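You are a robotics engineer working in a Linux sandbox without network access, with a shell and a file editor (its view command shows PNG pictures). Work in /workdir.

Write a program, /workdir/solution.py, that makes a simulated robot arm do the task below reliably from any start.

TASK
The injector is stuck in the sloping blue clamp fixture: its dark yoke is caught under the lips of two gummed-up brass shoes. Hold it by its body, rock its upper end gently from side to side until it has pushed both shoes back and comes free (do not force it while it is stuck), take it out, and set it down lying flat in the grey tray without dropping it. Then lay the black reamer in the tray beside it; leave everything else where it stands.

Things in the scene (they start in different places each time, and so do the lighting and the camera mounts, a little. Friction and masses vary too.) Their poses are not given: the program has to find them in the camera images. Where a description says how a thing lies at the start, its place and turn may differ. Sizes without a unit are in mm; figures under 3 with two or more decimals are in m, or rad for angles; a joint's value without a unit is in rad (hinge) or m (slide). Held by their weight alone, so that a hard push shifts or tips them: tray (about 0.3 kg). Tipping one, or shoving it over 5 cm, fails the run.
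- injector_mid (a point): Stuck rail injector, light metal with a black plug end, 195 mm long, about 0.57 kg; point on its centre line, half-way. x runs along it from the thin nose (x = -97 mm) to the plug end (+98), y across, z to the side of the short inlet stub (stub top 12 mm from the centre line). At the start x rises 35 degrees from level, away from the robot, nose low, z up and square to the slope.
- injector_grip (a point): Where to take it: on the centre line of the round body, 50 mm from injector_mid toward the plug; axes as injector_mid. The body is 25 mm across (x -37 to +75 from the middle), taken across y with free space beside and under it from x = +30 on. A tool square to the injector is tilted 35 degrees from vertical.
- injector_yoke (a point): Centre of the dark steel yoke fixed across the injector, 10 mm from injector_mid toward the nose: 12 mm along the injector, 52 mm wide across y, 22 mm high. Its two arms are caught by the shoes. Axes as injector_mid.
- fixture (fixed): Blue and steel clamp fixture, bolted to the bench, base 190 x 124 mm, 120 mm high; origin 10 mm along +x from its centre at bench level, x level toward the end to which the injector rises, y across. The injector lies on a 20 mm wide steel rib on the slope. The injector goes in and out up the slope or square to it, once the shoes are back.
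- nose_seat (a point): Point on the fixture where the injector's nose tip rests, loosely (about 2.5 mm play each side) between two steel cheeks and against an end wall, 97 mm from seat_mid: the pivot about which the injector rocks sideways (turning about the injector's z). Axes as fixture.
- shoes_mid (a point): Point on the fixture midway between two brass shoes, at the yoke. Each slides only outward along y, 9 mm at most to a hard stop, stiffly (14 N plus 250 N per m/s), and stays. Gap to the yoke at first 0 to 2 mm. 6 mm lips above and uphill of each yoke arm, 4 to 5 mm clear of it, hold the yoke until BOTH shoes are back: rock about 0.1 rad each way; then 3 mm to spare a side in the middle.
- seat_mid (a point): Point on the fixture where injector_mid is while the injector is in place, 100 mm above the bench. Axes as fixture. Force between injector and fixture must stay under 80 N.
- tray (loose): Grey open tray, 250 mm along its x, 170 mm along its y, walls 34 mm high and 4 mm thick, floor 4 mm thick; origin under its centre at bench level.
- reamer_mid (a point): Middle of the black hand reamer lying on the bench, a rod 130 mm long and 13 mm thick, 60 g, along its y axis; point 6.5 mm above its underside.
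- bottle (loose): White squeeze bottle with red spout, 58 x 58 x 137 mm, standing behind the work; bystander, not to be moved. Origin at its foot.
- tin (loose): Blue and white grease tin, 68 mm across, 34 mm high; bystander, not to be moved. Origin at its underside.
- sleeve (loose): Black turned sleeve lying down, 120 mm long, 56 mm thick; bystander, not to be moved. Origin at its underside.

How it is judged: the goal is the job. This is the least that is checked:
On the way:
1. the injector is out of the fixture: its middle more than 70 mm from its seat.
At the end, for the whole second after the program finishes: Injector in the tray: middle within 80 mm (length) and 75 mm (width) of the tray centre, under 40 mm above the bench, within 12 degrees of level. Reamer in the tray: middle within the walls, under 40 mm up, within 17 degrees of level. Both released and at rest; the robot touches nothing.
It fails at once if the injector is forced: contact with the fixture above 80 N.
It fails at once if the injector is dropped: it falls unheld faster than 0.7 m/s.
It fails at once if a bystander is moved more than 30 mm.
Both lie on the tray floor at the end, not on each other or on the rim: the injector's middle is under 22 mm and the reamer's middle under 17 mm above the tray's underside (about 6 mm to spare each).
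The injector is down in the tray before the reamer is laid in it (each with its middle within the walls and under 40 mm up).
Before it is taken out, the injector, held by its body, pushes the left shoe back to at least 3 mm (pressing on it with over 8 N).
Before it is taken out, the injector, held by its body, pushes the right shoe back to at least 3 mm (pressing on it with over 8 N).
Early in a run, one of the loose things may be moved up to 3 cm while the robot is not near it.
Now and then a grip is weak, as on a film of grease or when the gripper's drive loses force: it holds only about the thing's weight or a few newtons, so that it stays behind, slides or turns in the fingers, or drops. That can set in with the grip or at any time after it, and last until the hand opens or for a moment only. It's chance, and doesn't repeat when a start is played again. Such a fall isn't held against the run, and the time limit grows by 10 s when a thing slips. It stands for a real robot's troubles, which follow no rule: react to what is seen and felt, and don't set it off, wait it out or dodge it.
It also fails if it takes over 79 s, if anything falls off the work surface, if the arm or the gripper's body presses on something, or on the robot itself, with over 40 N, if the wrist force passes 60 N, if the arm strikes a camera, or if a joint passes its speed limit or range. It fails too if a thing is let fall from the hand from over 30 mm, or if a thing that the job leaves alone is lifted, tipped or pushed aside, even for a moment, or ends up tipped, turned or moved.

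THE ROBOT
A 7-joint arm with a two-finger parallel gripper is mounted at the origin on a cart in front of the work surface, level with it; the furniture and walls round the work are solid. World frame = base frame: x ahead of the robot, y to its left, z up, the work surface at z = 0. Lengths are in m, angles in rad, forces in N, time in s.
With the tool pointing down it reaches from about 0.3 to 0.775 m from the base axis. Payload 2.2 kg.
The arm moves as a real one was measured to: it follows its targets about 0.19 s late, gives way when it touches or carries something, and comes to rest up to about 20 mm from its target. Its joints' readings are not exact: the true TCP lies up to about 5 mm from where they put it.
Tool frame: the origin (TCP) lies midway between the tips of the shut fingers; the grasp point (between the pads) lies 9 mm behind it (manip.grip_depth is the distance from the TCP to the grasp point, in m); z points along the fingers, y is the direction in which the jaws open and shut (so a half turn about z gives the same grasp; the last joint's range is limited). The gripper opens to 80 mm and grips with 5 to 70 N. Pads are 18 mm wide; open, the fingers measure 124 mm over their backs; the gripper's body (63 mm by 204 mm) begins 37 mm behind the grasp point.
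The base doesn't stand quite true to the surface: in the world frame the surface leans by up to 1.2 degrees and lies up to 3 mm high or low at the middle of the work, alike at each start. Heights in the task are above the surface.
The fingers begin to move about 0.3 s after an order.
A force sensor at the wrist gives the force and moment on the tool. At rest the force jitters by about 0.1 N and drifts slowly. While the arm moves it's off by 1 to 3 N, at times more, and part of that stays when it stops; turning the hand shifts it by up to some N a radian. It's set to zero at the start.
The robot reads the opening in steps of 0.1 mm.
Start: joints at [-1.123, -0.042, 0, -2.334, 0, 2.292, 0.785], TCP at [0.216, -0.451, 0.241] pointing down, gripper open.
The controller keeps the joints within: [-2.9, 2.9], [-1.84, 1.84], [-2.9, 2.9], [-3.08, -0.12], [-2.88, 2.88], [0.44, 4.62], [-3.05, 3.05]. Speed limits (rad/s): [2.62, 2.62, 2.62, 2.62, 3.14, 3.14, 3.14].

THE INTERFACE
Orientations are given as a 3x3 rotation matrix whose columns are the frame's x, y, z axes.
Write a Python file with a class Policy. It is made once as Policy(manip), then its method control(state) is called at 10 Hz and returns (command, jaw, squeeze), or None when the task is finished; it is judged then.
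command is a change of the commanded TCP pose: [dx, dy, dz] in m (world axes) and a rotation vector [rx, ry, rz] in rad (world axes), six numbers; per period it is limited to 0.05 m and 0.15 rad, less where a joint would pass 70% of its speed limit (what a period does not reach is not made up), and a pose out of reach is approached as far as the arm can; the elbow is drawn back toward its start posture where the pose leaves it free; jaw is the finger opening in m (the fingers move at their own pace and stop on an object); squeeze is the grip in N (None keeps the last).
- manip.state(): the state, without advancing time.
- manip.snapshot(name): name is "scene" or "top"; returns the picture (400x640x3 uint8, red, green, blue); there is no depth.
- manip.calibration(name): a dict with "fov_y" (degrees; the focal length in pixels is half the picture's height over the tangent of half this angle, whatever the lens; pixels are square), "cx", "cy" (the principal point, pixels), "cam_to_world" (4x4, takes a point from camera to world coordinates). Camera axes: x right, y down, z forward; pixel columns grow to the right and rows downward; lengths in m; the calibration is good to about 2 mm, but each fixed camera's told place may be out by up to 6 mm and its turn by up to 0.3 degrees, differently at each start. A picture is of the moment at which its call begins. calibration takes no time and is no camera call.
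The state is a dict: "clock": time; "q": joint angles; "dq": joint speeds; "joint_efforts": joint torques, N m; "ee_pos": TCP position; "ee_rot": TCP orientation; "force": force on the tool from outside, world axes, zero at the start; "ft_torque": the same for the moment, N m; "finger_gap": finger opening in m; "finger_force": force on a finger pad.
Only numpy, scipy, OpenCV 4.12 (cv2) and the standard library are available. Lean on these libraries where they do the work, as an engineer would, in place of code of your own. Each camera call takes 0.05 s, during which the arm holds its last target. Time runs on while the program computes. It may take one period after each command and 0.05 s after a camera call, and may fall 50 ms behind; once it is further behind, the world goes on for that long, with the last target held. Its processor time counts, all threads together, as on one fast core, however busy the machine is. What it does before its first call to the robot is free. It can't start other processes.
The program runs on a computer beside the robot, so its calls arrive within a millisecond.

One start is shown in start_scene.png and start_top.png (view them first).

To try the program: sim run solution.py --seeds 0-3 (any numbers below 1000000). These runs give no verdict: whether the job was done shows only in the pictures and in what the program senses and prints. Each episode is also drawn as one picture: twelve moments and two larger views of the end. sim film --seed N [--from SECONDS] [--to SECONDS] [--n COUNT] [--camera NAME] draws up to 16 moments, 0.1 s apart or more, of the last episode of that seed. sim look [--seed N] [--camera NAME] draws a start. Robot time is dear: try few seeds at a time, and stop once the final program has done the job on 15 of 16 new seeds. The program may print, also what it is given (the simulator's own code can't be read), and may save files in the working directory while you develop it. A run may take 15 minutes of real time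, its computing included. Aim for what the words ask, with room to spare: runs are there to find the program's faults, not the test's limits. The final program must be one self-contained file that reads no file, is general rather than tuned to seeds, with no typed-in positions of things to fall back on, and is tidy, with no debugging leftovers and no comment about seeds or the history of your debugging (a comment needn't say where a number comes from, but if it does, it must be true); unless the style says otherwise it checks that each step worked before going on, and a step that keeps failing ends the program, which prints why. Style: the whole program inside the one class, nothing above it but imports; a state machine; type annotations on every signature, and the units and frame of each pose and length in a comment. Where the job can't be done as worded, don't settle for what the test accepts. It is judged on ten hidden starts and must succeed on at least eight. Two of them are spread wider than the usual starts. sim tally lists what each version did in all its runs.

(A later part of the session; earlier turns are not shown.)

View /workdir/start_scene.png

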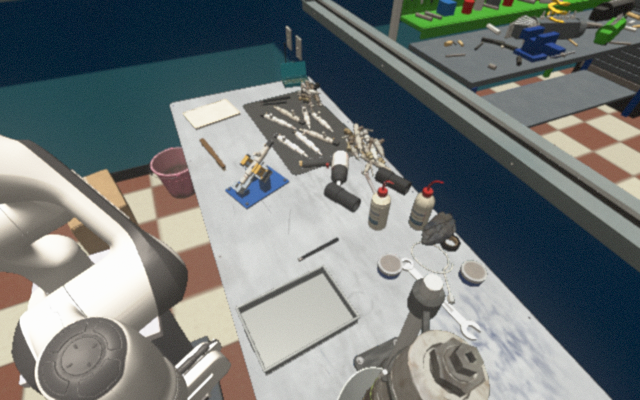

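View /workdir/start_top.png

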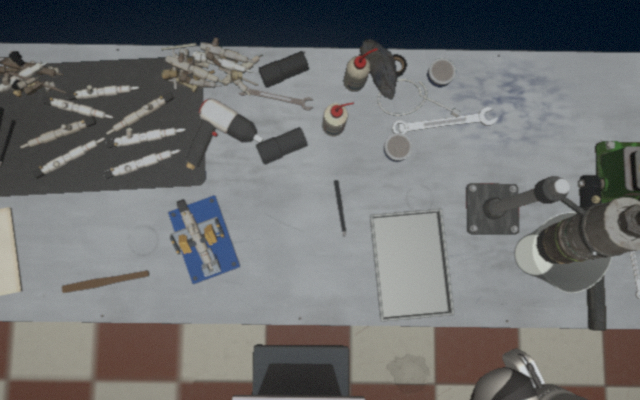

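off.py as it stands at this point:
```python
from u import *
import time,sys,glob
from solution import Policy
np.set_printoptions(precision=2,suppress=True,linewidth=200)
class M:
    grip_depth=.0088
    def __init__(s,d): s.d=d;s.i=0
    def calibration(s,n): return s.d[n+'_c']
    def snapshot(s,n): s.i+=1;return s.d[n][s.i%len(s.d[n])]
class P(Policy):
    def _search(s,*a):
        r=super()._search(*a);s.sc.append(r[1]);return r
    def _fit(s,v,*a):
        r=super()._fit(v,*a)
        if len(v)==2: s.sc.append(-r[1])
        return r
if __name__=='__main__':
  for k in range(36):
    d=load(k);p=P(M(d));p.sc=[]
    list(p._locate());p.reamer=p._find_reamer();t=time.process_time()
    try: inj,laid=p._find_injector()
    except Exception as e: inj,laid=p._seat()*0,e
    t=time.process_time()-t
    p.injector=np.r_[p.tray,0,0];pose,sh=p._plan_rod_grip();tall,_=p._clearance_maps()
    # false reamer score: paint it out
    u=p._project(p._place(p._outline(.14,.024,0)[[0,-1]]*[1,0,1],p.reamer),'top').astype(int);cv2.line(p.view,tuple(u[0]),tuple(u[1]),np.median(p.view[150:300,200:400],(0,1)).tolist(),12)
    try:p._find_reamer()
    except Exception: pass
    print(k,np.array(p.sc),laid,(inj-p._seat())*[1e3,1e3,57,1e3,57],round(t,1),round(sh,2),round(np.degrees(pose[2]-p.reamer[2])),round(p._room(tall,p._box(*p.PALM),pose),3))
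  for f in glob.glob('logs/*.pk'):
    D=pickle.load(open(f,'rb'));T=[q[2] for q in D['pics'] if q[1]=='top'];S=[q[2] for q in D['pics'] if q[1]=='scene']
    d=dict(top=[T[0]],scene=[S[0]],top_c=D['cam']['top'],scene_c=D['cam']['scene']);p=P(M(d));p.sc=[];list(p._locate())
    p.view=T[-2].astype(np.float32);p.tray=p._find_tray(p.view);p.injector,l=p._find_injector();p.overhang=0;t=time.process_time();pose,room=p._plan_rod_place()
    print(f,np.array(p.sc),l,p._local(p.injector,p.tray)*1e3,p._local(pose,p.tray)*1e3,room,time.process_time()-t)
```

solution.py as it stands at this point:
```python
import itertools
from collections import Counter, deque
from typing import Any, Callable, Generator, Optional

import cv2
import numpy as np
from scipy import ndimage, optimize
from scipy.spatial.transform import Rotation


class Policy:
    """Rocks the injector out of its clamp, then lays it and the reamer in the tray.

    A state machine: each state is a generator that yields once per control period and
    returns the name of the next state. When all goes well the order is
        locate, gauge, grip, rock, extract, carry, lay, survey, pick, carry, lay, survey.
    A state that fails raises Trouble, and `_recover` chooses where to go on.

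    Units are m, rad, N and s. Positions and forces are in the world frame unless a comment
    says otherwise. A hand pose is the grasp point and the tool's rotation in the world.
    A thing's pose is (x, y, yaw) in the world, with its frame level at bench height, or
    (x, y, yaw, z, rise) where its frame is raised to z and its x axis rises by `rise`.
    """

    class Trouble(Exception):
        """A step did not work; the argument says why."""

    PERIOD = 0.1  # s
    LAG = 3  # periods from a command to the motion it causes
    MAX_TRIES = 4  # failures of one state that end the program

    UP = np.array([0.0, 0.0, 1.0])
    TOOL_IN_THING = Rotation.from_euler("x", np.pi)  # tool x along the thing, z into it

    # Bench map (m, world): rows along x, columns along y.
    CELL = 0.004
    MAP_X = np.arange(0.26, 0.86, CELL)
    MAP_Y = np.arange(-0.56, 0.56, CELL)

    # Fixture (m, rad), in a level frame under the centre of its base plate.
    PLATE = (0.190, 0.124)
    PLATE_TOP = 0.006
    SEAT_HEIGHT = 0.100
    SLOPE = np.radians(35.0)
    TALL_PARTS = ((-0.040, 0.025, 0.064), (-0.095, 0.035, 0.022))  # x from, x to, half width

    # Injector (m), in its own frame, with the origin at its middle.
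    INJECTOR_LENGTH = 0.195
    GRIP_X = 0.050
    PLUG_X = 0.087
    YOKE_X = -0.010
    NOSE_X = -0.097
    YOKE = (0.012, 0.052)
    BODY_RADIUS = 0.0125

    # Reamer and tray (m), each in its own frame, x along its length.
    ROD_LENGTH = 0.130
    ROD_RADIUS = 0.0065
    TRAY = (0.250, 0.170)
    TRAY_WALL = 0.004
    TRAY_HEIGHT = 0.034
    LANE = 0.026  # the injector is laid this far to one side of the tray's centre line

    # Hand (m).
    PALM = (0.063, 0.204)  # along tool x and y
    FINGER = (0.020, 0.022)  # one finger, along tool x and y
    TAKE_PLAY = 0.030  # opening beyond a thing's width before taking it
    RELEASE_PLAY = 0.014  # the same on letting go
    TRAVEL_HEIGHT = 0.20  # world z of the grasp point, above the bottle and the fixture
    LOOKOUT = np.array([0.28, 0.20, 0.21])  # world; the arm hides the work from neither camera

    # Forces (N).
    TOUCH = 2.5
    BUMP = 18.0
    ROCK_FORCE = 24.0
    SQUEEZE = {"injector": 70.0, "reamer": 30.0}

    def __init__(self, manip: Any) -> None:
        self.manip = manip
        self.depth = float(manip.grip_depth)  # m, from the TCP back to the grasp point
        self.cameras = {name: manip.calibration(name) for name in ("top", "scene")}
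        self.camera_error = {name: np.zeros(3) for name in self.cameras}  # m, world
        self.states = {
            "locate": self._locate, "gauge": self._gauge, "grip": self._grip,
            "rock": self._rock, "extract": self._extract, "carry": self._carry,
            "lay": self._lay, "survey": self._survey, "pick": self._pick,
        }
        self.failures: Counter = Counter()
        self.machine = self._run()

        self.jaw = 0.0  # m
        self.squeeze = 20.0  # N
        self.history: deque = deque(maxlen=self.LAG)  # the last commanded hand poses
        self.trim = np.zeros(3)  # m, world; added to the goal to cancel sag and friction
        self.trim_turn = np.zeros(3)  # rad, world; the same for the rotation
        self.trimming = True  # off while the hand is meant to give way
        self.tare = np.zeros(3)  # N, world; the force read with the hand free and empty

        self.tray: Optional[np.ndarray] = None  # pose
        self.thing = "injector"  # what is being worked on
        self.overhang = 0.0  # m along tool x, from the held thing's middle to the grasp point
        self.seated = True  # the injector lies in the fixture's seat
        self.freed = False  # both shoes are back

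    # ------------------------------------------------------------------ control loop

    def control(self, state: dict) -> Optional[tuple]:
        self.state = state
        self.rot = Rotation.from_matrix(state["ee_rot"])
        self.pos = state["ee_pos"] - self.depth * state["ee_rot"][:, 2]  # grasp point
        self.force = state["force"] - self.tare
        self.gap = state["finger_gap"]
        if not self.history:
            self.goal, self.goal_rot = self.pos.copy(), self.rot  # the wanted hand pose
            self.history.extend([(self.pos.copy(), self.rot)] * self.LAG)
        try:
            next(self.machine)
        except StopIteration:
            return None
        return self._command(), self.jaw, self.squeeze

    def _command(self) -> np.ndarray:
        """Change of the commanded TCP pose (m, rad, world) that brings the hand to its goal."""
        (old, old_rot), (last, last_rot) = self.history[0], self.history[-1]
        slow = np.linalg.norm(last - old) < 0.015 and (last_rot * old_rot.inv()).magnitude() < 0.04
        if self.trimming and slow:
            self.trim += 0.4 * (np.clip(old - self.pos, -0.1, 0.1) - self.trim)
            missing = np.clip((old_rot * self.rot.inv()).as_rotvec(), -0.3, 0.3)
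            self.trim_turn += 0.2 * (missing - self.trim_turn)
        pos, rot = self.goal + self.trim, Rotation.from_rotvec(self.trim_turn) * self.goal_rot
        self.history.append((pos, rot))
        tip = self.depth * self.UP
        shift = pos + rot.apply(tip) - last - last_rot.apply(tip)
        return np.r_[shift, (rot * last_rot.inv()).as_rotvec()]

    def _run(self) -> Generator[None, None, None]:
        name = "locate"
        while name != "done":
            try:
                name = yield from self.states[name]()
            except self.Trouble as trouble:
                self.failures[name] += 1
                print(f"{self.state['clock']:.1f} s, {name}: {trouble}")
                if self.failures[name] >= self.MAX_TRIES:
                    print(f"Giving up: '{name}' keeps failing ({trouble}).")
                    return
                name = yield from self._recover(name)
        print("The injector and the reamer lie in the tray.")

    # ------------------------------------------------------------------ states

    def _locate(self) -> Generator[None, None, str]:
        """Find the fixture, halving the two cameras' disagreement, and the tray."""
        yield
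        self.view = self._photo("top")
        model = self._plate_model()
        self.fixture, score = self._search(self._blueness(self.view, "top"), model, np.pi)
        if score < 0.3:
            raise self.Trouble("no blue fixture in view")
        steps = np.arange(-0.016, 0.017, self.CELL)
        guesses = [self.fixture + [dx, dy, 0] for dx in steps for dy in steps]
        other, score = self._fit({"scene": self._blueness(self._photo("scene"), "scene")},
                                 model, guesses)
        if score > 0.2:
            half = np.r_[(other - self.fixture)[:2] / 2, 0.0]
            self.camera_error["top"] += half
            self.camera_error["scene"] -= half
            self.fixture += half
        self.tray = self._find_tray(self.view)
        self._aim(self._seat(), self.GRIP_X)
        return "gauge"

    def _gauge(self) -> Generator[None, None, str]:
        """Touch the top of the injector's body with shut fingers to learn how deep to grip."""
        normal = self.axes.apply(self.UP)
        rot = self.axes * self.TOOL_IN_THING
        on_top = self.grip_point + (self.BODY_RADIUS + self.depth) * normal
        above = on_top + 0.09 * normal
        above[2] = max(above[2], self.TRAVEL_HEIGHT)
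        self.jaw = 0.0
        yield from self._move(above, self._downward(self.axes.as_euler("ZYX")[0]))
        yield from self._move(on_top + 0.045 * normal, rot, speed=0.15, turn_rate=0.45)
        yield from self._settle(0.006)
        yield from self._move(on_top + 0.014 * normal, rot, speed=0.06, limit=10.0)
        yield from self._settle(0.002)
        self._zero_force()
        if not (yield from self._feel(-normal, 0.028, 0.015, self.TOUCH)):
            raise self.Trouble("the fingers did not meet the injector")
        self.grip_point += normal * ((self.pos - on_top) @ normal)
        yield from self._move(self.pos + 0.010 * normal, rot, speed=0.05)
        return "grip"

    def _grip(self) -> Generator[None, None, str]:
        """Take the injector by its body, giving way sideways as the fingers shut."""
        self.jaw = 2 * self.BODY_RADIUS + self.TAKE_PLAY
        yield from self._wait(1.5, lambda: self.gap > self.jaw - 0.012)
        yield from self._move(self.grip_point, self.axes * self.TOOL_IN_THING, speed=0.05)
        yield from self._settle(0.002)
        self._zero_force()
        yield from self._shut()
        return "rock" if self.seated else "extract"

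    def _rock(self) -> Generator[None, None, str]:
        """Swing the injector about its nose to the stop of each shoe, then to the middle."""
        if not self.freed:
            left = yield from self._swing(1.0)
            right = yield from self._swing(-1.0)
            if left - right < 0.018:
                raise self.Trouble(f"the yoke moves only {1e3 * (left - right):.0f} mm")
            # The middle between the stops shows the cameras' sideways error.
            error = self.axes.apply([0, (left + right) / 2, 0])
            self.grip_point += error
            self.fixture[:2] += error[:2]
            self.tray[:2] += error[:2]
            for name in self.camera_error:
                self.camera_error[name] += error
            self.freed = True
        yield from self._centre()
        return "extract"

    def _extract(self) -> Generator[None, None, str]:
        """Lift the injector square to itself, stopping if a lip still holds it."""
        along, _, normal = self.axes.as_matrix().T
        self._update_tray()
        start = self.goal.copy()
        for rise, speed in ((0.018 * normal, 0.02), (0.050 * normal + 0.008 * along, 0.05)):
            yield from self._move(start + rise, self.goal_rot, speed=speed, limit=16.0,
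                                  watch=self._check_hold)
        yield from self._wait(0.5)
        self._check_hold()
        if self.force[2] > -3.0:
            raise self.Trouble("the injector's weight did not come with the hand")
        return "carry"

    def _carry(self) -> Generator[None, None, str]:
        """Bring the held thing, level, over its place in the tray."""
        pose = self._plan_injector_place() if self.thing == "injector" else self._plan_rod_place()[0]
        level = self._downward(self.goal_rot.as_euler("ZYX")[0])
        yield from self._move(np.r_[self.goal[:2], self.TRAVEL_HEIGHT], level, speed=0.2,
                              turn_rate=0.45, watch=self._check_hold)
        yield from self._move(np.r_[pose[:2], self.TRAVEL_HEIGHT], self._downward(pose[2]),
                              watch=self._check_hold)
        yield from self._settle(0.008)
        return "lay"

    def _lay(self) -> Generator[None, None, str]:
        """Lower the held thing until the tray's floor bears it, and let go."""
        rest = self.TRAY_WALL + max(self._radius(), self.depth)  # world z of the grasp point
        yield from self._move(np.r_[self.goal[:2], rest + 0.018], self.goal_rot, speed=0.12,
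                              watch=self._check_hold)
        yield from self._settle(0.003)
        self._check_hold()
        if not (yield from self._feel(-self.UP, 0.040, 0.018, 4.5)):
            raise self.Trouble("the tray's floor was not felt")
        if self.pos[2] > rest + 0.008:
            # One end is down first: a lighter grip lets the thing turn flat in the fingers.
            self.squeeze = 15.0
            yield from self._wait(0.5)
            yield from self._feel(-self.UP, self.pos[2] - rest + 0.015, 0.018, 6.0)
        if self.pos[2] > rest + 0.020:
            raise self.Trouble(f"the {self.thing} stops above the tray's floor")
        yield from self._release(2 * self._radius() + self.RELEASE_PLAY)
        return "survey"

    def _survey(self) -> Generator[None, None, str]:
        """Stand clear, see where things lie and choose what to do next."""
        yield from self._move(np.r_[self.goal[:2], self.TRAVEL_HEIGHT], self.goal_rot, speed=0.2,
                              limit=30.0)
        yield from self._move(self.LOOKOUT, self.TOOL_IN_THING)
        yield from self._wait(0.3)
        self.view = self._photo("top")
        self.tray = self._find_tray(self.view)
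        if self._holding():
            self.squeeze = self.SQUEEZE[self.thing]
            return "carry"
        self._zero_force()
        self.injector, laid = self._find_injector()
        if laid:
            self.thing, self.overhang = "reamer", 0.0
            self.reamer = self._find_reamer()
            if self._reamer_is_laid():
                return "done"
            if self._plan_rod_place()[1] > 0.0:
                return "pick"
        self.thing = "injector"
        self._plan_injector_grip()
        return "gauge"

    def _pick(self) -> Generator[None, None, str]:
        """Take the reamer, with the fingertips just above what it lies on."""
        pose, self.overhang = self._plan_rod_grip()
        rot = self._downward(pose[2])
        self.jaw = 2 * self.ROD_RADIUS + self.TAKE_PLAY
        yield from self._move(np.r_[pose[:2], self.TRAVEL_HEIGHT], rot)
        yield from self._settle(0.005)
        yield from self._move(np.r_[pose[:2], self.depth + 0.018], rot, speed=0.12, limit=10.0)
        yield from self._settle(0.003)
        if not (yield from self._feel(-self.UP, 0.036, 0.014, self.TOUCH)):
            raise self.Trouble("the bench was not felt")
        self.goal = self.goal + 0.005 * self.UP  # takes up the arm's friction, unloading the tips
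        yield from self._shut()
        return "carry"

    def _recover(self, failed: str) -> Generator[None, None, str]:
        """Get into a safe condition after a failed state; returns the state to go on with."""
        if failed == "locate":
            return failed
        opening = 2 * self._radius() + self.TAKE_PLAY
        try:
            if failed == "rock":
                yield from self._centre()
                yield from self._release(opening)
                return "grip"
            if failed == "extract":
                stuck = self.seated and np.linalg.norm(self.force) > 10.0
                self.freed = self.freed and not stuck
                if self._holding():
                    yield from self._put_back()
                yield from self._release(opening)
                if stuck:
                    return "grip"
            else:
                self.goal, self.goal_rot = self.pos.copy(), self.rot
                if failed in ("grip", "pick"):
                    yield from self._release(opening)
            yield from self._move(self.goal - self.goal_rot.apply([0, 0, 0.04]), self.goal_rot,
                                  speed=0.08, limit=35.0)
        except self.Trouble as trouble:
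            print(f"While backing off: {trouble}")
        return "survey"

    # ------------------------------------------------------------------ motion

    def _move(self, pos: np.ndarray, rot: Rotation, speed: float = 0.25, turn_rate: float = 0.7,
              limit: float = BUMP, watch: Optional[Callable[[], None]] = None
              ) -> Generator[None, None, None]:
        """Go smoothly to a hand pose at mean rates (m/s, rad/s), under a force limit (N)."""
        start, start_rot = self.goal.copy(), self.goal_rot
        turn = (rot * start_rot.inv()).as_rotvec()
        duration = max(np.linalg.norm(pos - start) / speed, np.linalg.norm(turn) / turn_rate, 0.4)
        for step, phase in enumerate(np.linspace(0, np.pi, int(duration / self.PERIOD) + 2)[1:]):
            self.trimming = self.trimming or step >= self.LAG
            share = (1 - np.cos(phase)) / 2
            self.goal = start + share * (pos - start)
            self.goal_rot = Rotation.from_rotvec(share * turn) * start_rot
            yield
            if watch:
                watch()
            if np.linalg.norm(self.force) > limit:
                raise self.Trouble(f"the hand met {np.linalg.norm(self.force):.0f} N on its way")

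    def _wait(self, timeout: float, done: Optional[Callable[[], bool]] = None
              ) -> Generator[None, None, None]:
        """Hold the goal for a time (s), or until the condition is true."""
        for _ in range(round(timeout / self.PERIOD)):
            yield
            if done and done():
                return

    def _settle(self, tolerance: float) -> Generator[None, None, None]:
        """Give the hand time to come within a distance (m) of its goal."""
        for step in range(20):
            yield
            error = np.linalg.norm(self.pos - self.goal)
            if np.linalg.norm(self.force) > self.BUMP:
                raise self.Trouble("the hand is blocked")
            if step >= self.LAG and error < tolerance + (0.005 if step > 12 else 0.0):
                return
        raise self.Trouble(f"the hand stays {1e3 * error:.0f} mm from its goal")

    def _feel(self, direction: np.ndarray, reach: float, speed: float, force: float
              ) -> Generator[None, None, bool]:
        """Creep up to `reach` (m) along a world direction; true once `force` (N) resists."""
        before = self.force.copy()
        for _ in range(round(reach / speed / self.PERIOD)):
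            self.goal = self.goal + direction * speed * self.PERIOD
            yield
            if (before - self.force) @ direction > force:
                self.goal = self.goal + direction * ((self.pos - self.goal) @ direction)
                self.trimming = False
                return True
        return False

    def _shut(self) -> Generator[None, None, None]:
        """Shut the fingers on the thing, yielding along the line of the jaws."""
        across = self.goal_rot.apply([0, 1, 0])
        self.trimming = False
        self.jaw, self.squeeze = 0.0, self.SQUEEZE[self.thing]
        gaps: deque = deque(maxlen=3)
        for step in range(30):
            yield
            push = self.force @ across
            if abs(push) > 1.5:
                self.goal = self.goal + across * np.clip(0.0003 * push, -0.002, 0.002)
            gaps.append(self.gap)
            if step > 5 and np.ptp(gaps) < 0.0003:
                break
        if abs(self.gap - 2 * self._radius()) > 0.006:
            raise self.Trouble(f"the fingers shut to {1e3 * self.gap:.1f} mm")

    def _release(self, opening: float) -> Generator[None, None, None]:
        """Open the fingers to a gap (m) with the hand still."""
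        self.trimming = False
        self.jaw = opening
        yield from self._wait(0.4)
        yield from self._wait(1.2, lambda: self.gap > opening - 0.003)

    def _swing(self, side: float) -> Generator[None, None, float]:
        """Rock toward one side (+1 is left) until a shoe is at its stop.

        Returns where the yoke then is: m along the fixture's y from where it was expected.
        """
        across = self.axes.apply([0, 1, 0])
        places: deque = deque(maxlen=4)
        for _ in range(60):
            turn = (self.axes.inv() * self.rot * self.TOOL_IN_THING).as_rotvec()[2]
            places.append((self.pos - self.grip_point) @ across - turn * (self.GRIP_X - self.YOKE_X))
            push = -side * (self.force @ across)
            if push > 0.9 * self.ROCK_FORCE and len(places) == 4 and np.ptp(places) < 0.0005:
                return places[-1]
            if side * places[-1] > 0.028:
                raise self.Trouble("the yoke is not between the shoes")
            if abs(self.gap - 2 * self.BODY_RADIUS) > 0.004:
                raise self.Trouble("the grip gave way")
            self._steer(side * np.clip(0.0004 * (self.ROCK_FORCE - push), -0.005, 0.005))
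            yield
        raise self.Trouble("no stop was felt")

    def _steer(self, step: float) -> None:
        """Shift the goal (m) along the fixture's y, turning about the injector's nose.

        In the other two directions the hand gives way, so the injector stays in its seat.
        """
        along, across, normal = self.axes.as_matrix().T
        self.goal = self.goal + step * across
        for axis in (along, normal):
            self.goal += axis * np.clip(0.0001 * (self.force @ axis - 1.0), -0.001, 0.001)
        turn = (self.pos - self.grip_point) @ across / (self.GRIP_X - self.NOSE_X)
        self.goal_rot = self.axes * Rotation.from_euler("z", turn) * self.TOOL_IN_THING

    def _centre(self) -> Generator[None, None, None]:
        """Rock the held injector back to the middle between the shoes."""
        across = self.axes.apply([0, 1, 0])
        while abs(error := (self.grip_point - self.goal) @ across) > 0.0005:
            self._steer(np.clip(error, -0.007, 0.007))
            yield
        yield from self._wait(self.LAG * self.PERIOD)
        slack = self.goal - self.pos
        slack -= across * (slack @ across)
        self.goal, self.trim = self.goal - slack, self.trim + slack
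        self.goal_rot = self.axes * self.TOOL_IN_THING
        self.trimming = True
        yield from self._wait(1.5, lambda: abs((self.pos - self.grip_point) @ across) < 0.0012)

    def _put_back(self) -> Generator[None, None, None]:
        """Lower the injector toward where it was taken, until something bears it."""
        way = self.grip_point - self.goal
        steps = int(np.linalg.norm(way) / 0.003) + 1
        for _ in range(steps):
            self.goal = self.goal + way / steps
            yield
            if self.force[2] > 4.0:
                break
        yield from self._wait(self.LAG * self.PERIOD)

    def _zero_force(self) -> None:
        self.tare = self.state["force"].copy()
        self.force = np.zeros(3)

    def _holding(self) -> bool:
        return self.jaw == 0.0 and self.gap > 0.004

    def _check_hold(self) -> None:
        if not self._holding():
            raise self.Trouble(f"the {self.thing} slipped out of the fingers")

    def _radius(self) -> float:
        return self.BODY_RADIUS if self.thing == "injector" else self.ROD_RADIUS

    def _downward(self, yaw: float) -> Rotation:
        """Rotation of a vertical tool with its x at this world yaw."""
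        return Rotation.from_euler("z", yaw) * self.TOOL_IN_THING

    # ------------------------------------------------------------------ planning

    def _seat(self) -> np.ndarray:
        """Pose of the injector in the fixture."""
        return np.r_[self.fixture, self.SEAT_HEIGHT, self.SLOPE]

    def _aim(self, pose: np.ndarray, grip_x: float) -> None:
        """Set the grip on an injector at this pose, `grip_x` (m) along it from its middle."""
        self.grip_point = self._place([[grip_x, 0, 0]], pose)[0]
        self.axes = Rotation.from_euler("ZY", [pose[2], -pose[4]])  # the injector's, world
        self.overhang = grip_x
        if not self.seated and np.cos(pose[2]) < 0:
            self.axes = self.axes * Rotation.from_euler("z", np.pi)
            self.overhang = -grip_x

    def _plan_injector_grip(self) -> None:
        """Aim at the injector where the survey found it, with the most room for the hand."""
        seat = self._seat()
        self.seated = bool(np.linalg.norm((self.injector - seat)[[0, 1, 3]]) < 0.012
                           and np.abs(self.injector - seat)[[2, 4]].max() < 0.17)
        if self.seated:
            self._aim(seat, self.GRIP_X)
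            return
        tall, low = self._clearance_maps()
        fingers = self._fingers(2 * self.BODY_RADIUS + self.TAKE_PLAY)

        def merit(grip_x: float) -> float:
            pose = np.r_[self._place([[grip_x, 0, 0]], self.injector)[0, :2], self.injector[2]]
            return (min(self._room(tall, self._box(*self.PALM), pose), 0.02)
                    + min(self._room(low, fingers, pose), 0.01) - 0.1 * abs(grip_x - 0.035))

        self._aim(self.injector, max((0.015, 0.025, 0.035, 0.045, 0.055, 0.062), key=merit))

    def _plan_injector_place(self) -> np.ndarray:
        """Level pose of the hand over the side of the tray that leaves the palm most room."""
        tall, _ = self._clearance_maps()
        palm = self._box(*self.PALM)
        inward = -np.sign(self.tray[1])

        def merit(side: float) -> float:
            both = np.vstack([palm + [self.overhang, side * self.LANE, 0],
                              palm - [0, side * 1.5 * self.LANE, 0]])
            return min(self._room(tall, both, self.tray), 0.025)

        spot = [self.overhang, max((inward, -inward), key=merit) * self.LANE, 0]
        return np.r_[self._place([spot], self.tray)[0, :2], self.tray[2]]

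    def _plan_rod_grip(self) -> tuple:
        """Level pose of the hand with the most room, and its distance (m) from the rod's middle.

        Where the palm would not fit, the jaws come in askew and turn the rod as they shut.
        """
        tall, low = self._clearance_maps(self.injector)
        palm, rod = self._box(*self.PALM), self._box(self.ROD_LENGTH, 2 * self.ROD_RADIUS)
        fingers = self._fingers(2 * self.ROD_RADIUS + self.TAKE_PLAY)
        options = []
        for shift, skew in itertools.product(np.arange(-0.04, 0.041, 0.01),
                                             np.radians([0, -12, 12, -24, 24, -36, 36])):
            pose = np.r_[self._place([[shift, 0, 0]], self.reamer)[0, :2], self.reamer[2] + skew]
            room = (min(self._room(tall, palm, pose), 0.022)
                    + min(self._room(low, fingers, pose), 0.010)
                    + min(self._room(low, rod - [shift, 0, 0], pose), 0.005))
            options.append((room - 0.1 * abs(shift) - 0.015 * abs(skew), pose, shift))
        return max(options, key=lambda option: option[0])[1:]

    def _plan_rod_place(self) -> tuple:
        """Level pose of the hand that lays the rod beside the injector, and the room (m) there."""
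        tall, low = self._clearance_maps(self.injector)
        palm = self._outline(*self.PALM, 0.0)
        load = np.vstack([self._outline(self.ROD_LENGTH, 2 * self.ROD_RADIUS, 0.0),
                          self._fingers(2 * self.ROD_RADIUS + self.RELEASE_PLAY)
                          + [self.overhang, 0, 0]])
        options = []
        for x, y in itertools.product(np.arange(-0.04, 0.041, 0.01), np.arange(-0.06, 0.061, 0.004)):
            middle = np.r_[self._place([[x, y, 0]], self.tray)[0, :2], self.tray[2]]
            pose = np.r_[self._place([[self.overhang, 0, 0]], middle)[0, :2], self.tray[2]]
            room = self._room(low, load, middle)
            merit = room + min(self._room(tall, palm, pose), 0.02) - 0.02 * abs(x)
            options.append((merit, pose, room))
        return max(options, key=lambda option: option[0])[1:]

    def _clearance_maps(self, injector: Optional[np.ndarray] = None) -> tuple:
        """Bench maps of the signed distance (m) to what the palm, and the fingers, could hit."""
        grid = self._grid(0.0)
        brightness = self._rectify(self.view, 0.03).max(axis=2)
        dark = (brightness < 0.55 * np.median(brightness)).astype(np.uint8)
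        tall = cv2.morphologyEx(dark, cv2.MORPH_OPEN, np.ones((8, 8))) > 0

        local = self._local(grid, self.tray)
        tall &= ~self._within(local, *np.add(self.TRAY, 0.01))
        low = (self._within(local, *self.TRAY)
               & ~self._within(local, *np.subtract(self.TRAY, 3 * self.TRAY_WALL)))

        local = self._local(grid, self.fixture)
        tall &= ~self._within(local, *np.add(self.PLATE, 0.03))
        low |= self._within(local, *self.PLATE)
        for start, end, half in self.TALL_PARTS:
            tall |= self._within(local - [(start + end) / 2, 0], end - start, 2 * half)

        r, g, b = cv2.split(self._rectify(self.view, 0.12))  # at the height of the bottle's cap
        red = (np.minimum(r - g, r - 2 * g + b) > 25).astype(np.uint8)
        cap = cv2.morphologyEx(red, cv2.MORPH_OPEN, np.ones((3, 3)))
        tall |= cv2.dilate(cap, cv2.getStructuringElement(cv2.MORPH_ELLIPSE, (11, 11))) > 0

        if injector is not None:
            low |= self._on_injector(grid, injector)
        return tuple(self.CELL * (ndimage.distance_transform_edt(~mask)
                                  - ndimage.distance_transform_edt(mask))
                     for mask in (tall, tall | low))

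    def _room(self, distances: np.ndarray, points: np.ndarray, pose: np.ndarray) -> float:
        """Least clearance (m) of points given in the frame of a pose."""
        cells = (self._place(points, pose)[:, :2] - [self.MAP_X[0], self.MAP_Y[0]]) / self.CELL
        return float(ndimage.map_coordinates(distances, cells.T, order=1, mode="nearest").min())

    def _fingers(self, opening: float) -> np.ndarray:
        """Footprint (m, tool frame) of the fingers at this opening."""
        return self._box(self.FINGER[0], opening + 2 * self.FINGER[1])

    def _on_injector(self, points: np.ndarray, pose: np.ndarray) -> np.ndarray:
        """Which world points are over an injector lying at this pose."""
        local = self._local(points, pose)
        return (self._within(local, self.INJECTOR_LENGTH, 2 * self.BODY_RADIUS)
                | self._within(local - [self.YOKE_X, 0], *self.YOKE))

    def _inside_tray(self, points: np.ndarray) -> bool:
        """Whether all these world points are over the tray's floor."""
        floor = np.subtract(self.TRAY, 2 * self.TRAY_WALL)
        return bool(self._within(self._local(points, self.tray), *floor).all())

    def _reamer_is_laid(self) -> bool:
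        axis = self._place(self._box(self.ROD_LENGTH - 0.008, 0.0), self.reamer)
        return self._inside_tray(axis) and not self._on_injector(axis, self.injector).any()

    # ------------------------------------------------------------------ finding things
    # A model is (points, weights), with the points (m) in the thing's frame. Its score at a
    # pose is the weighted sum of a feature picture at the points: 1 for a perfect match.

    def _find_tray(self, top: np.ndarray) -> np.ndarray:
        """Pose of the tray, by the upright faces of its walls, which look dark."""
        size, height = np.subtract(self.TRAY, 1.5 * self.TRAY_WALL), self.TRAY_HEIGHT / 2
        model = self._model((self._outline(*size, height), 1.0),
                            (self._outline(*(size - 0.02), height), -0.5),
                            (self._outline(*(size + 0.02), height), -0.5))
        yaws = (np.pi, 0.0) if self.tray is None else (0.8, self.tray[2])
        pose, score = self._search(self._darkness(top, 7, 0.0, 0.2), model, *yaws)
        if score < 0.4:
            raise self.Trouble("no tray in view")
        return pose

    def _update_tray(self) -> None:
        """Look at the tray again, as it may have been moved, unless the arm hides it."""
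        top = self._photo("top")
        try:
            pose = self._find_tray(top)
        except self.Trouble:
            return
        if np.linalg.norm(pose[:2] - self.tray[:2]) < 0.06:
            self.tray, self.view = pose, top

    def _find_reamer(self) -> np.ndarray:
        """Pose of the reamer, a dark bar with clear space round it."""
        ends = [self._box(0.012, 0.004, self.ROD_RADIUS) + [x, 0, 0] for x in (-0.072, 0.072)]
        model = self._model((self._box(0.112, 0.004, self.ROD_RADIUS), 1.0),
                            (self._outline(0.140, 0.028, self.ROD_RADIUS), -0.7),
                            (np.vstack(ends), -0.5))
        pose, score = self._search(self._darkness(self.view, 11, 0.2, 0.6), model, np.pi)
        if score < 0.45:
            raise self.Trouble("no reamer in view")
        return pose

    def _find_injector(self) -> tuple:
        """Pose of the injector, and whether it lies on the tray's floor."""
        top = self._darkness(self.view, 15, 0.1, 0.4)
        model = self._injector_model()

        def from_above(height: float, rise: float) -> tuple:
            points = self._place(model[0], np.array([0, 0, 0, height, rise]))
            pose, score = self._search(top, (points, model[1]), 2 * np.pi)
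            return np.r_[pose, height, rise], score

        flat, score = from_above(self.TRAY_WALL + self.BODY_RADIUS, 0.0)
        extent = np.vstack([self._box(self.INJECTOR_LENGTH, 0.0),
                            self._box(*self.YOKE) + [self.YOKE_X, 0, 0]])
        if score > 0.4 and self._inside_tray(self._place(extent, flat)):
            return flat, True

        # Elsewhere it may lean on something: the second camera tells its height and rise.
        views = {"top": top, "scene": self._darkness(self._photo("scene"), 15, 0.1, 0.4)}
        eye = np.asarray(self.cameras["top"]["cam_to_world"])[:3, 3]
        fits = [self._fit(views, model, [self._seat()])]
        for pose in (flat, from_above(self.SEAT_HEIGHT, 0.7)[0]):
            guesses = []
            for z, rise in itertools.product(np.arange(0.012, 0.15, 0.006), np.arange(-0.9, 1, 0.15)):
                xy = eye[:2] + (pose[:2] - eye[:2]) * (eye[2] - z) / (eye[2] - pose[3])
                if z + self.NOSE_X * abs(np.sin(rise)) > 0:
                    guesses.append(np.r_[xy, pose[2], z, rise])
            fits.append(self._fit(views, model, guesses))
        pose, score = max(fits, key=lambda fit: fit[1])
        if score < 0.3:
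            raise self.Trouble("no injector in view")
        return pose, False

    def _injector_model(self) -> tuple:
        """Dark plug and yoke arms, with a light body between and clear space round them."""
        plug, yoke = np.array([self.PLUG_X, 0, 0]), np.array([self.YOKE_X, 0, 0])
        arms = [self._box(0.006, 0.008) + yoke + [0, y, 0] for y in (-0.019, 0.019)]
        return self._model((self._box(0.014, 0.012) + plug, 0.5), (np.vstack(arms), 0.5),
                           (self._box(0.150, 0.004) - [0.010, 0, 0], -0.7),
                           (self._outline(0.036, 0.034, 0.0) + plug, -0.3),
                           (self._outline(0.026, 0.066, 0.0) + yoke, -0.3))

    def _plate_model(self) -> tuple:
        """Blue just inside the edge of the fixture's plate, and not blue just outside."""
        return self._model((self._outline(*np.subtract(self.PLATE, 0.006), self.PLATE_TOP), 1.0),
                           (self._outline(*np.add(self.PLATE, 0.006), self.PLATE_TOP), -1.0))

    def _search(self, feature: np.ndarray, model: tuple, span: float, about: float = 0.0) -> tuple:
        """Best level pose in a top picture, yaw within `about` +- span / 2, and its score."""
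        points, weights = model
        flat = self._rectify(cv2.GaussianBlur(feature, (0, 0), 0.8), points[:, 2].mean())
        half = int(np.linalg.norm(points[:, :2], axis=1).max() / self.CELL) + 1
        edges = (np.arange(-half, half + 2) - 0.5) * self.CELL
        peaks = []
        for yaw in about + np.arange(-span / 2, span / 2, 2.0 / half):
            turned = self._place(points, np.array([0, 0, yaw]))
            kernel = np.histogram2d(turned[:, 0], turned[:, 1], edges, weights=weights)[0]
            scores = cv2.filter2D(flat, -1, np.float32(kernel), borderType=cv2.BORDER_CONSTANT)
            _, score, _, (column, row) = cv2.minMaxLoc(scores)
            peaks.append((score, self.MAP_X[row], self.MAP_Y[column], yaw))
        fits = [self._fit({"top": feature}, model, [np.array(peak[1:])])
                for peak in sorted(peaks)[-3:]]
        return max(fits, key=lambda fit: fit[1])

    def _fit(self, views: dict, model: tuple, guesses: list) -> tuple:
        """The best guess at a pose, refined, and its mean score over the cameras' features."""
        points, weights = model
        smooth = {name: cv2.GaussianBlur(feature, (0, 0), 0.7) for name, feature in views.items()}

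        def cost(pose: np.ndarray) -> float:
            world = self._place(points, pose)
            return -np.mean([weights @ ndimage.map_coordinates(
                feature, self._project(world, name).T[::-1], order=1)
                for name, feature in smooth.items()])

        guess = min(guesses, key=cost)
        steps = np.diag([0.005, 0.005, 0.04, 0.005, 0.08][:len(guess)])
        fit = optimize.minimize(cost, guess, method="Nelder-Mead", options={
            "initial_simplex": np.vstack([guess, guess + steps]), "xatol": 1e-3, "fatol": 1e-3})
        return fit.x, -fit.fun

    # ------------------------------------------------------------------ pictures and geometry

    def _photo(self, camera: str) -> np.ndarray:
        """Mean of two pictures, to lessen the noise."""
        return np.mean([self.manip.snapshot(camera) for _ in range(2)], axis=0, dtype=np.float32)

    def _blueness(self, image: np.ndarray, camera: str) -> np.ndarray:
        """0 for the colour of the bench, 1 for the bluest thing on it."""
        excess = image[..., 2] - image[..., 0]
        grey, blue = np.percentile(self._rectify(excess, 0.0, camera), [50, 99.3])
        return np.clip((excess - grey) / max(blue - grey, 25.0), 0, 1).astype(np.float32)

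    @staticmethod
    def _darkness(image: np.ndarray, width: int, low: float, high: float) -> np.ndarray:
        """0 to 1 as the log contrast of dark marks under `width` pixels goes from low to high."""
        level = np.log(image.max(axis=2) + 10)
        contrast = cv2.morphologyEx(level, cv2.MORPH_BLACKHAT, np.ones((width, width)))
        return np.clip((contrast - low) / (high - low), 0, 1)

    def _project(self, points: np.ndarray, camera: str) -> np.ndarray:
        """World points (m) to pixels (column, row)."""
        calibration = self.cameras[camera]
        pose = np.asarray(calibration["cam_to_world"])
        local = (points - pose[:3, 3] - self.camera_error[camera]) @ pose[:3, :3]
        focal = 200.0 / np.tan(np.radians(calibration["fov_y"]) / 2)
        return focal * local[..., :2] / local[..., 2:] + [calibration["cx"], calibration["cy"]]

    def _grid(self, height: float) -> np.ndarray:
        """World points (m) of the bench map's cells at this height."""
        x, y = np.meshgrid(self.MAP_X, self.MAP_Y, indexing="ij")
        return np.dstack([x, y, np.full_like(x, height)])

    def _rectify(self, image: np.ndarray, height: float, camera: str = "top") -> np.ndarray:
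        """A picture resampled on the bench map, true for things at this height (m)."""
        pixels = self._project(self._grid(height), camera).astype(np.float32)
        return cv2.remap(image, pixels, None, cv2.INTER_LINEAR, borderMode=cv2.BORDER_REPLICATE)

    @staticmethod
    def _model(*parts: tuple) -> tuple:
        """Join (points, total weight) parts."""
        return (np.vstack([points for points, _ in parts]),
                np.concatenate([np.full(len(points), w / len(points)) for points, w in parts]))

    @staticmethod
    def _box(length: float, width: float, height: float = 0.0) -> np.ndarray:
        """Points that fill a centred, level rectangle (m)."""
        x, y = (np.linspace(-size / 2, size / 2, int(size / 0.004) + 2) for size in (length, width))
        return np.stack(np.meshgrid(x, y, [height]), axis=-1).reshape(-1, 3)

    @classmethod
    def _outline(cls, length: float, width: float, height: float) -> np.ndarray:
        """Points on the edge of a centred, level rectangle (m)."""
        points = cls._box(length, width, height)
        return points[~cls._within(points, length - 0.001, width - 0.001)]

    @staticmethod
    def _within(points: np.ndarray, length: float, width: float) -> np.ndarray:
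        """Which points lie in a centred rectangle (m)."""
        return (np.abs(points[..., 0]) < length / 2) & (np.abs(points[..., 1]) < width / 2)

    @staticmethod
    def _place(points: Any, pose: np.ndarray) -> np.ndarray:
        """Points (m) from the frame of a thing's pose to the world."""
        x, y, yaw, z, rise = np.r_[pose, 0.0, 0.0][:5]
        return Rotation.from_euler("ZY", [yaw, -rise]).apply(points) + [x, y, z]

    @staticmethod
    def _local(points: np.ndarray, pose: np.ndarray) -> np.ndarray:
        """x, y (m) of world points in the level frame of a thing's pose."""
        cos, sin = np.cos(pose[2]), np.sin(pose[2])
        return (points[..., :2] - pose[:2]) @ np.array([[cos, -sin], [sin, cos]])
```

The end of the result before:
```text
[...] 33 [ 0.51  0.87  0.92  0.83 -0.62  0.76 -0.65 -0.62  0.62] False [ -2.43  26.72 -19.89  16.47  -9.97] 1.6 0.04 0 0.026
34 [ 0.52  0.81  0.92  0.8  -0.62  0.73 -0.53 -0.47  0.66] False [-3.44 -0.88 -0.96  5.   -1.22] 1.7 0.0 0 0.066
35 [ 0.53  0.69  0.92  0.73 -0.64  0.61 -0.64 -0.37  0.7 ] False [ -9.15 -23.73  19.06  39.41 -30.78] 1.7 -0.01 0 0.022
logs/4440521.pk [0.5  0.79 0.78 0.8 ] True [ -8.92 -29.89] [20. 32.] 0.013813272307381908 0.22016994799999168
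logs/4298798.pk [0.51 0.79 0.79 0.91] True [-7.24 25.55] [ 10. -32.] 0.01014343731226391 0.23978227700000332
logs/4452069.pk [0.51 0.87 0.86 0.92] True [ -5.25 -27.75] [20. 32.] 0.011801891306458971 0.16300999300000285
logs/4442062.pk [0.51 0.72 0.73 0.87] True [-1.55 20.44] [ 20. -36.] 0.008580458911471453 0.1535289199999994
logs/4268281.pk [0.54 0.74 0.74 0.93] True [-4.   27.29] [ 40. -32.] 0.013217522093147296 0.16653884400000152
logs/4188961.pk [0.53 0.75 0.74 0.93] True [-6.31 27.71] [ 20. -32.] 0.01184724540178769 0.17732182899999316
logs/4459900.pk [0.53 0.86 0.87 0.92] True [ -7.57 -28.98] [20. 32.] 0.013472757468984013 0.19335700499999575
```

```bash
cd /workdir; cat > ed.py <<'E'
import re
s=open('solution.py').read()
def rep(a,b):
    global s
    assert a in s,a
    s=s.replace(a,b)
def meth(name,new):
    global s
    m=re.search(r'    def %s\(.*?(?=\n    (def |@|# -----))'%name,s,re.S); assert m,name
    s=s[:m.start()]+new.strip('\n')+'\n'+s[m.end():]
def save(): open('solution.py','w').write(s)
E
python3 - <<'E'
from ed import *
rep('''        self.view = self._photo("top")
        model = self._plate_model()''','''        self.first_views = {name: self._photo(name) for name in self.cameras}
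        self.view = self.first_views["top"]  # the latest top picture
        model = self._plate_model()''')
rep('self._blueness(self._photo("scene"), "scene")','self._blueness(self.first_views["scene"], "scene")')
rep('top = self._darkness(self.view, 15, 0.1, 0.4)','top = self._injector_marks(self.view, "top")')
rep('self._darkness(self._photo("scene"), 15, 0.1, 0.4)','self._injector_marks(self._photo("scene"), "scene")')
rep('''    def _injector_model(self)''','''    def _injector_marks(self, image: np.ndarray, camera: str) -> np.ndarray:
        """Dark grey marks, less those that other things made in the first picture."""
        others = self._darkness(self.first_views[camera], 15, 0.1, 0.4)
        seated = self._place(self._injector_footprint(), self._seat())
        for column, row in self._project(seated, camera).round().astype(int):
            cv2.circle(others, (column, row), 3, 0.0, -1)
        return (np.clip(self._darkness(image, 15, 0.1, 0.4) - others, 0, 1)
                * self._greyness(image))

    def _injector_footprint(self) -> np.ndarray:
        """Points (m) that cover the injector, in its own frame."""
        return np.vstack([self._box(self.INJECTOR_LENGTH, self.BODY_RADIUS),
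                          self._box(*self.YOKE) + [self.YOKE_X, 0, 0]])

    def _injector_model(self)''')
rep('''        extent = np.vstack([self._box(self.INJECTOR_LENGTH, 0.0),
                            self._box(*self.YOKE) + [self.YOKE_X, 0, 0]])
        if score > 0.4 and self._inside_tray(self._place(extent, flat)):''','''        if score > 0.5 and self._inside_tray(self._place(self._injector_footprint(), flat)):''')
rep('''    def _project(self''','''    @staticmethod
    def _greyness(image: np.ndarray) -> np.ndarray:
        """1 for black, grey and white, 0 for colours such as blue, brass and wood."""
        return np.clip(2.0 - np.ptp(image, axis=2) / 20.0, 0, 1)

    def _project(self''')
rep('''        pose, score = self._search(self._darkness(self.view, 11, 0.2, 0.6), model, np.pi)
''','''        black = self._darkness(self.view, 11, 0.2, 0.6) * self._greyness(self.view)
        pose, score = self._search(black, model, np.pi)
''')
rep('''        self.seated = bool(np.linalg.norm((self.injector - seat)[[0, 1, 3]]) < 0.012
                           and np.abs(self.injector - seat)[[2, 4]].max() < 0.17)
''','''        marks = [[self.PLUG_X, 0, 0], [self.YOKE_X, 0, 0]]
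        astray = self._place(marks, self.injector) - self._place(marks, seat)
        astray = self._rotation(seat).inv().apply(astray)
        self.seated = bool((np.abs(astray) < [0.015, 0.028, 0.018]).all())
''')
rep('Rotation.from_euler("ZY", [pose[2], -pose[4]])','self._rotation(pose)')
rep('''    @staticmethod
    def _place(points: Any, pose: np.ndarray) -> np.ndarray:
        """Points (m) from the frame of a thing's pose to the world."""
        x, y, yaw, z, rise = np.r_[pose, 0.0, 0.0][:5]
        return Rotation.from_euler("ZY", [yaw, -rise]).apply(points) + [x, y, z]
''','''    @staticmethod
    def _rotation(pose: np.ndarray) -> Rotation:
        """World rotation of a thing's pose."""
        return Rotation.from_euler("ZY", [pose[2], -pose[4] if len(pose) > 3 else 0.0])

    @classmethod
    def _place(cls, points: Any, pose: np.ndarray) -> np.ndarray:
        """Points (m) from the frame of a thing's pose to the world."""
        origin = [pose[0], pose[1], pose[3] if len(pose) > 3 else 0.0]
        return cls._rotation(pose).apply(points) + origin
''')
save()
E
sed -i 's/r=super()._search(\*a);/r=super()._search(*a);s.last=r[0];/; s/round(t,1),round(sh,2)/p.last,round(t,1),round(sh,2)/' off.py; OMP_NUM_THREADS=1 python3 off.py
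```

```text
0 [ 0.51  0.72  0.92  0.72 -0.59  0.7  -0.59 -0.59  0.73] False [-3.07 -0.47 -0.14  5.53 -3.22] [ 0.77  0.04 -1.21] 1.7 0.0 0 0.048
1 [ 0.5   0.78  0.93  0.69 -0.68  0.7  -0.68 -0.68  0.67] False [-2.55 -1.67  0.44  0.26 -0.12] [ 0.74  0.05 -0.73] 1.7 0.0 0 0.068
2 [ 0.51  0.87  0.92  0.6  -0.66  0.68 -0.66 -0.66  0.76] False [-2.59 -1.49  0.81 -0.47 -0.03] [ 0.73  0.07 -1.12] 2.0 0.0 0 0.083
3 [ 0.53  0.86  0.94  0.68 -0.68  0.72 -0.68 -0.68  0.64] False [-2.39 -0.81 -0.01  0.41  0.16] [0.44 0.3  0.03] 2.0 0.0 0 0.057
4 [ 0.51  0.79  0.91  0.66 -0.52  0.64 -0.52 -0.57  0.73] False [  9.15  23.82 -22.84   9.52  -2.59] [ 0.72  0.06 -1.46] 1.6 0.01 0 0.022
5 [ 0.54  0.75  0.91  0.72 -0.61  0.7  -0.61 -0.61  0.69] False [-2.55 -1.59  0.09  6.21  1.04] [ 0.8   0.45 -1.07] 1.7 0.03 -36 0.02
6 [ 0.55  0.85  0.93  0.71 -0.67  0.7  -0.67 -0.67  0.64] False [-3.32 -2.46  1.29  0.91 -1.86] [0.41 0.33 0.22] 1.6 0.0 0 0.047
7 [ 0.54  0.74  0.93  0.75 -0.6   0.73 -0.6  -0.6   0.61] False [-3.23  3.57 -3.24  3.85 -5.94] [ 0.8   0.46 -1.05] 1.5 0.0 0 0.048
8 [ 0.5   0.83  0.92  0.7  -0.62  0.66 -0.62 -0.62  0.63] False [-3.91 -0.93  0.21  2.93 -2.31] [ 0.8   0.45 -1.06] 1.3 0.0 0 0.078
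9 [ 0.49  0.8   0.93  0.66 -0.66  0.67 -0.66 -0.57  0.59] False [-2.38 -0.96  0.01  1.05  0.12] [ 0.8   0.46 -1.08] 1.7 0.0 0 0.11
10 [ 0.53  0.65  0.93  0.69 -0.67  0.7  -0.67 -0.67  0.66] False [-2.69 -1.58  0.56  0.23 -0.24] [ 0.8   0.46 -1.05] 1.4 0.02 24 0.023
11 [ 0.53  0.65  0.93  0.64 -0.49  0.65 -0.5  -0.54  0.86] False [ 17.19  21.6  -25.03   9.31  -1.31] [0.7  0.04 1.53] 1.5 0.0 0 0.034
12 [ 0.54  0.78  0.93  0.72 -0.65  0.71 -0.65 -0.65  0.69] False [-2.14 -1.13  0.42  1.52 -0.78] [ 0.53 -0.38  0.  ] 1.5 0.0 0 0.087
13 [ 0.5   0.85  0.92  0.7  -0.66  0.66 -0.66 -0.66  0.65] False [-3.95 -4.45  3.26  4.92 -3.87] [0.8  0.18 1.23] 1.7 0.0 0 0.091
14 [ 0.47  0.79  0.93  0.67 -0.67  0.68 -0.67 -0.67  0.65] False [-2.32 -0.8  -0.17 -1.47 -0.02] [ 0.73  0.01 -0.92] 1.7 0.0 0 0.05
15 [ 0.54  0.8   0.93  0.74 -0.59  0.71 -0.59 -0.59  0.79] False [-1.94  2.05 -4.13  5.16  2.08] [ 0.8  -0.07 -1.11] 1.5 0.04 0 0.024
16 [ 0.55  0.81  0.92  0.7  -0.6   0.68 -0.6  -0.53  0.66] False [-1.56 -0.94  0.1  -2.61 -1.25] [ 0.72  0.09 -0.99] 1.5 0.0 0 0.032
17 [ 0.52  0.8   0.93  0.65 -0.65  0.67 -0.46 -0.57  0.64] False [-2.03 -0.39  0.29 -0.57 -0.65] [ 0.79  0.46 -1.08] 1.8 0.0 0 0.059
18 [ 0.56  0.78  0.93  0.69 -0.62  0.73 -0.62 -0.62  0.67] False [-2.43 -0.86 -0.57  4.63  0.41] [ 0.79  0.46 -1.08] 2.0 0.0 0 0.025
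19 [ 0.56  0.65  0.92  0.67 -0.6   0.7  -0.6  -0.6   0.62] False [-3.23 -0.21 -0.73  5.72 -1.73] [ 0.8   0.45 -1.06] 1.7 0.03 0 0.025
20 [ 0.52  0.84  0.91  0.71 -0.67  0.7  -0.67 -0.67  0.62] False [-1.77 -0.93 -0.01 -0.56 -0.06] [0.43 0.34 0.07] 1.4 0.0 0 0.066
21 [ 0.54  0.84  0.92  0.75 -0.58  0.73 -0.58 -0.58  0.69] False [-3.14 -1.64 -0.2   5.05  1.75] [ 0.77  0.01 -1.11] 1.4 0.0 0 0.036
22 [ 0.53  0.62  0.94  0.72 -0.63  0.7  -0.63 -0.63  0.57] False [-2.8   0.27 -0.84 -0.86 -0.09] [ 0.79  0.44 -1.05] 1.4 0.0 0 0.069
23 [ 0.53  0.66  0.93  0.72 -0.67  0.7  -0.67 -0.67  0.9 ] False [-2.25 -0.59  0.19  0.21 -0.67] [ 0.77 -0.02 -0.97] 1.7 0.0 0 0.015
24 [ 0.54  0.79  0.93  0.75 -0.65  0.72 -0.65 -0.65  0.74] False [-4.19 -1.87  2.35  0.92 -1.89] [ 0.76  0.03 -1.29] 1.6 0.0 0 0.031
25 [ 0.53  0.7   0.93  0.74 -0.69  0.74 -0.69 -0.69  0.68] False [-1.79 -1.74  0.11  0.88 -0.18] [ 0.8   0.46 -1.06] 1.4 0.01 0 0.03
26 [ 0.53  0.76  0.92  0.73 -0.63  0.75 -0.63 -0.63  0.59] False [-3.   -0.97 -0.39  3.79 -0.42] [ 0.8   0.45 -1.05] 1.4 0.04 -24 0.024
27 [ 0.51  0.83  0.93  0.74 -0.62  0.72 -0.62 -0.62  0.58] False [-2.73 -1.03  0.33  3.35 -1.2 ] [ 0.79  0.46 -1.06] 1.5 -0.04 24 0.02
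28 [ 0.55  0.81  0.93  0.7  -0.67  0.68 -0.67 -0.67  0.66] False [-1.79 -1.48  0.52  0.58 -0.68] [ 0.8   0.45 -1.08] 1.7 0.02 0 0.021
29 [ 0.52  0.82  0.93  0.55 -0.68  0.72 -0.66 -0.68  0.64] False [-1.3  -0.33 -0.02 -0.44 -0.19] [ 0.79  0.46 -1.07] 1.7 -0.03 -12 0.025
30 [ 0.56  0.72  0.91  0.65 -0.58  0.71 -0.58 -0.58  0.58] False [-3.27  0.08 -1.09  6.17  0.11] [ 0.8   0.47 -1.05] 1.8 -0.02 0 0.022
31 [ 0.52  0.52  0.94  0.66 -0.68  0.69 -0.68 -0.68  0.64] False [-4.11 -3.84  3.08  4.32 -3.36] [ 0.79  0.46 -1.05] 1.7 0.0 0 0.074
32 [ 0.56  0.84  0.91  0.75 -0.6   0.72 -0.6  -0.6   0.61] False [-2.28  0.32 -1.13  3.84  2.64] [ 0.8   0.46 -1.07] 1.3 0.0 0 0.072
33 [ 0.51  0.87  0.92  0.74 -0.65  0.73 -0.64 -0.65  0.62] False [-3.6  -0.15  0.01  3.4  -1.11] [ 0.59 -0.34  0.25] 1.9 0.04 0 0.026
34 [ 0.52  0.81  0.92  0.73 -0.68  0.69 -0.68 -0.68  0.66] False [-4.2  -3.12  2.11  5.68 -3.61] [ 0.79  0.45 -1.07] 1.8 0.0 0 0.066
35 [ 0.53  0.69  0.92  0.68 -0.66  0.67 -0.66 -0.58  0.7 ] False [-3.84 -1.01  0.86  2.19 -1.43] [ 0.79  0.45 -1.08] 1.4 -0.01 0 0.022
logs/4440521.pk [0.5  0.79 0.78 0.8 ] True [ -9.08 -29.92] [20. 32.] 0.013813272307381908 0.130196729000005
logs/4298798.pk [0.51 0.79 0.79 0.91] True [-7.24 25.55] [ 10. -32.] 0.01014343731226391 0.13483730999999466
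logs/4452069.pk [0.51 0.87 0.86 0.92] True [ -5.23 -27.73] [20. 32.] 0.011801891306458971 0.13210675899999558
logs/4442062.pk [0.51 0.72 0.73 0.87] True [-1.54 20.55] [ 20. -36.] 0.008580458911471453 0.12291117399999507
logs/4268281.pk [0.54 0.74 0.74 0.93] True [-3.99 27.25] [ 40. -32.] 0.013217522093147296 0.19013402400000246
logs/4188961.pk [0.53 0.75 0.74 0.93] True [-6.33 27.74] [ 20. -32.] 0.01184724540178769 0.22015753799999516
logs/4459900.pk [0.53 0.86 0.87 0.92] True [ -7.55 -28.99] [20. 32.] 0.013472757468984013 0.1830012810000028
```

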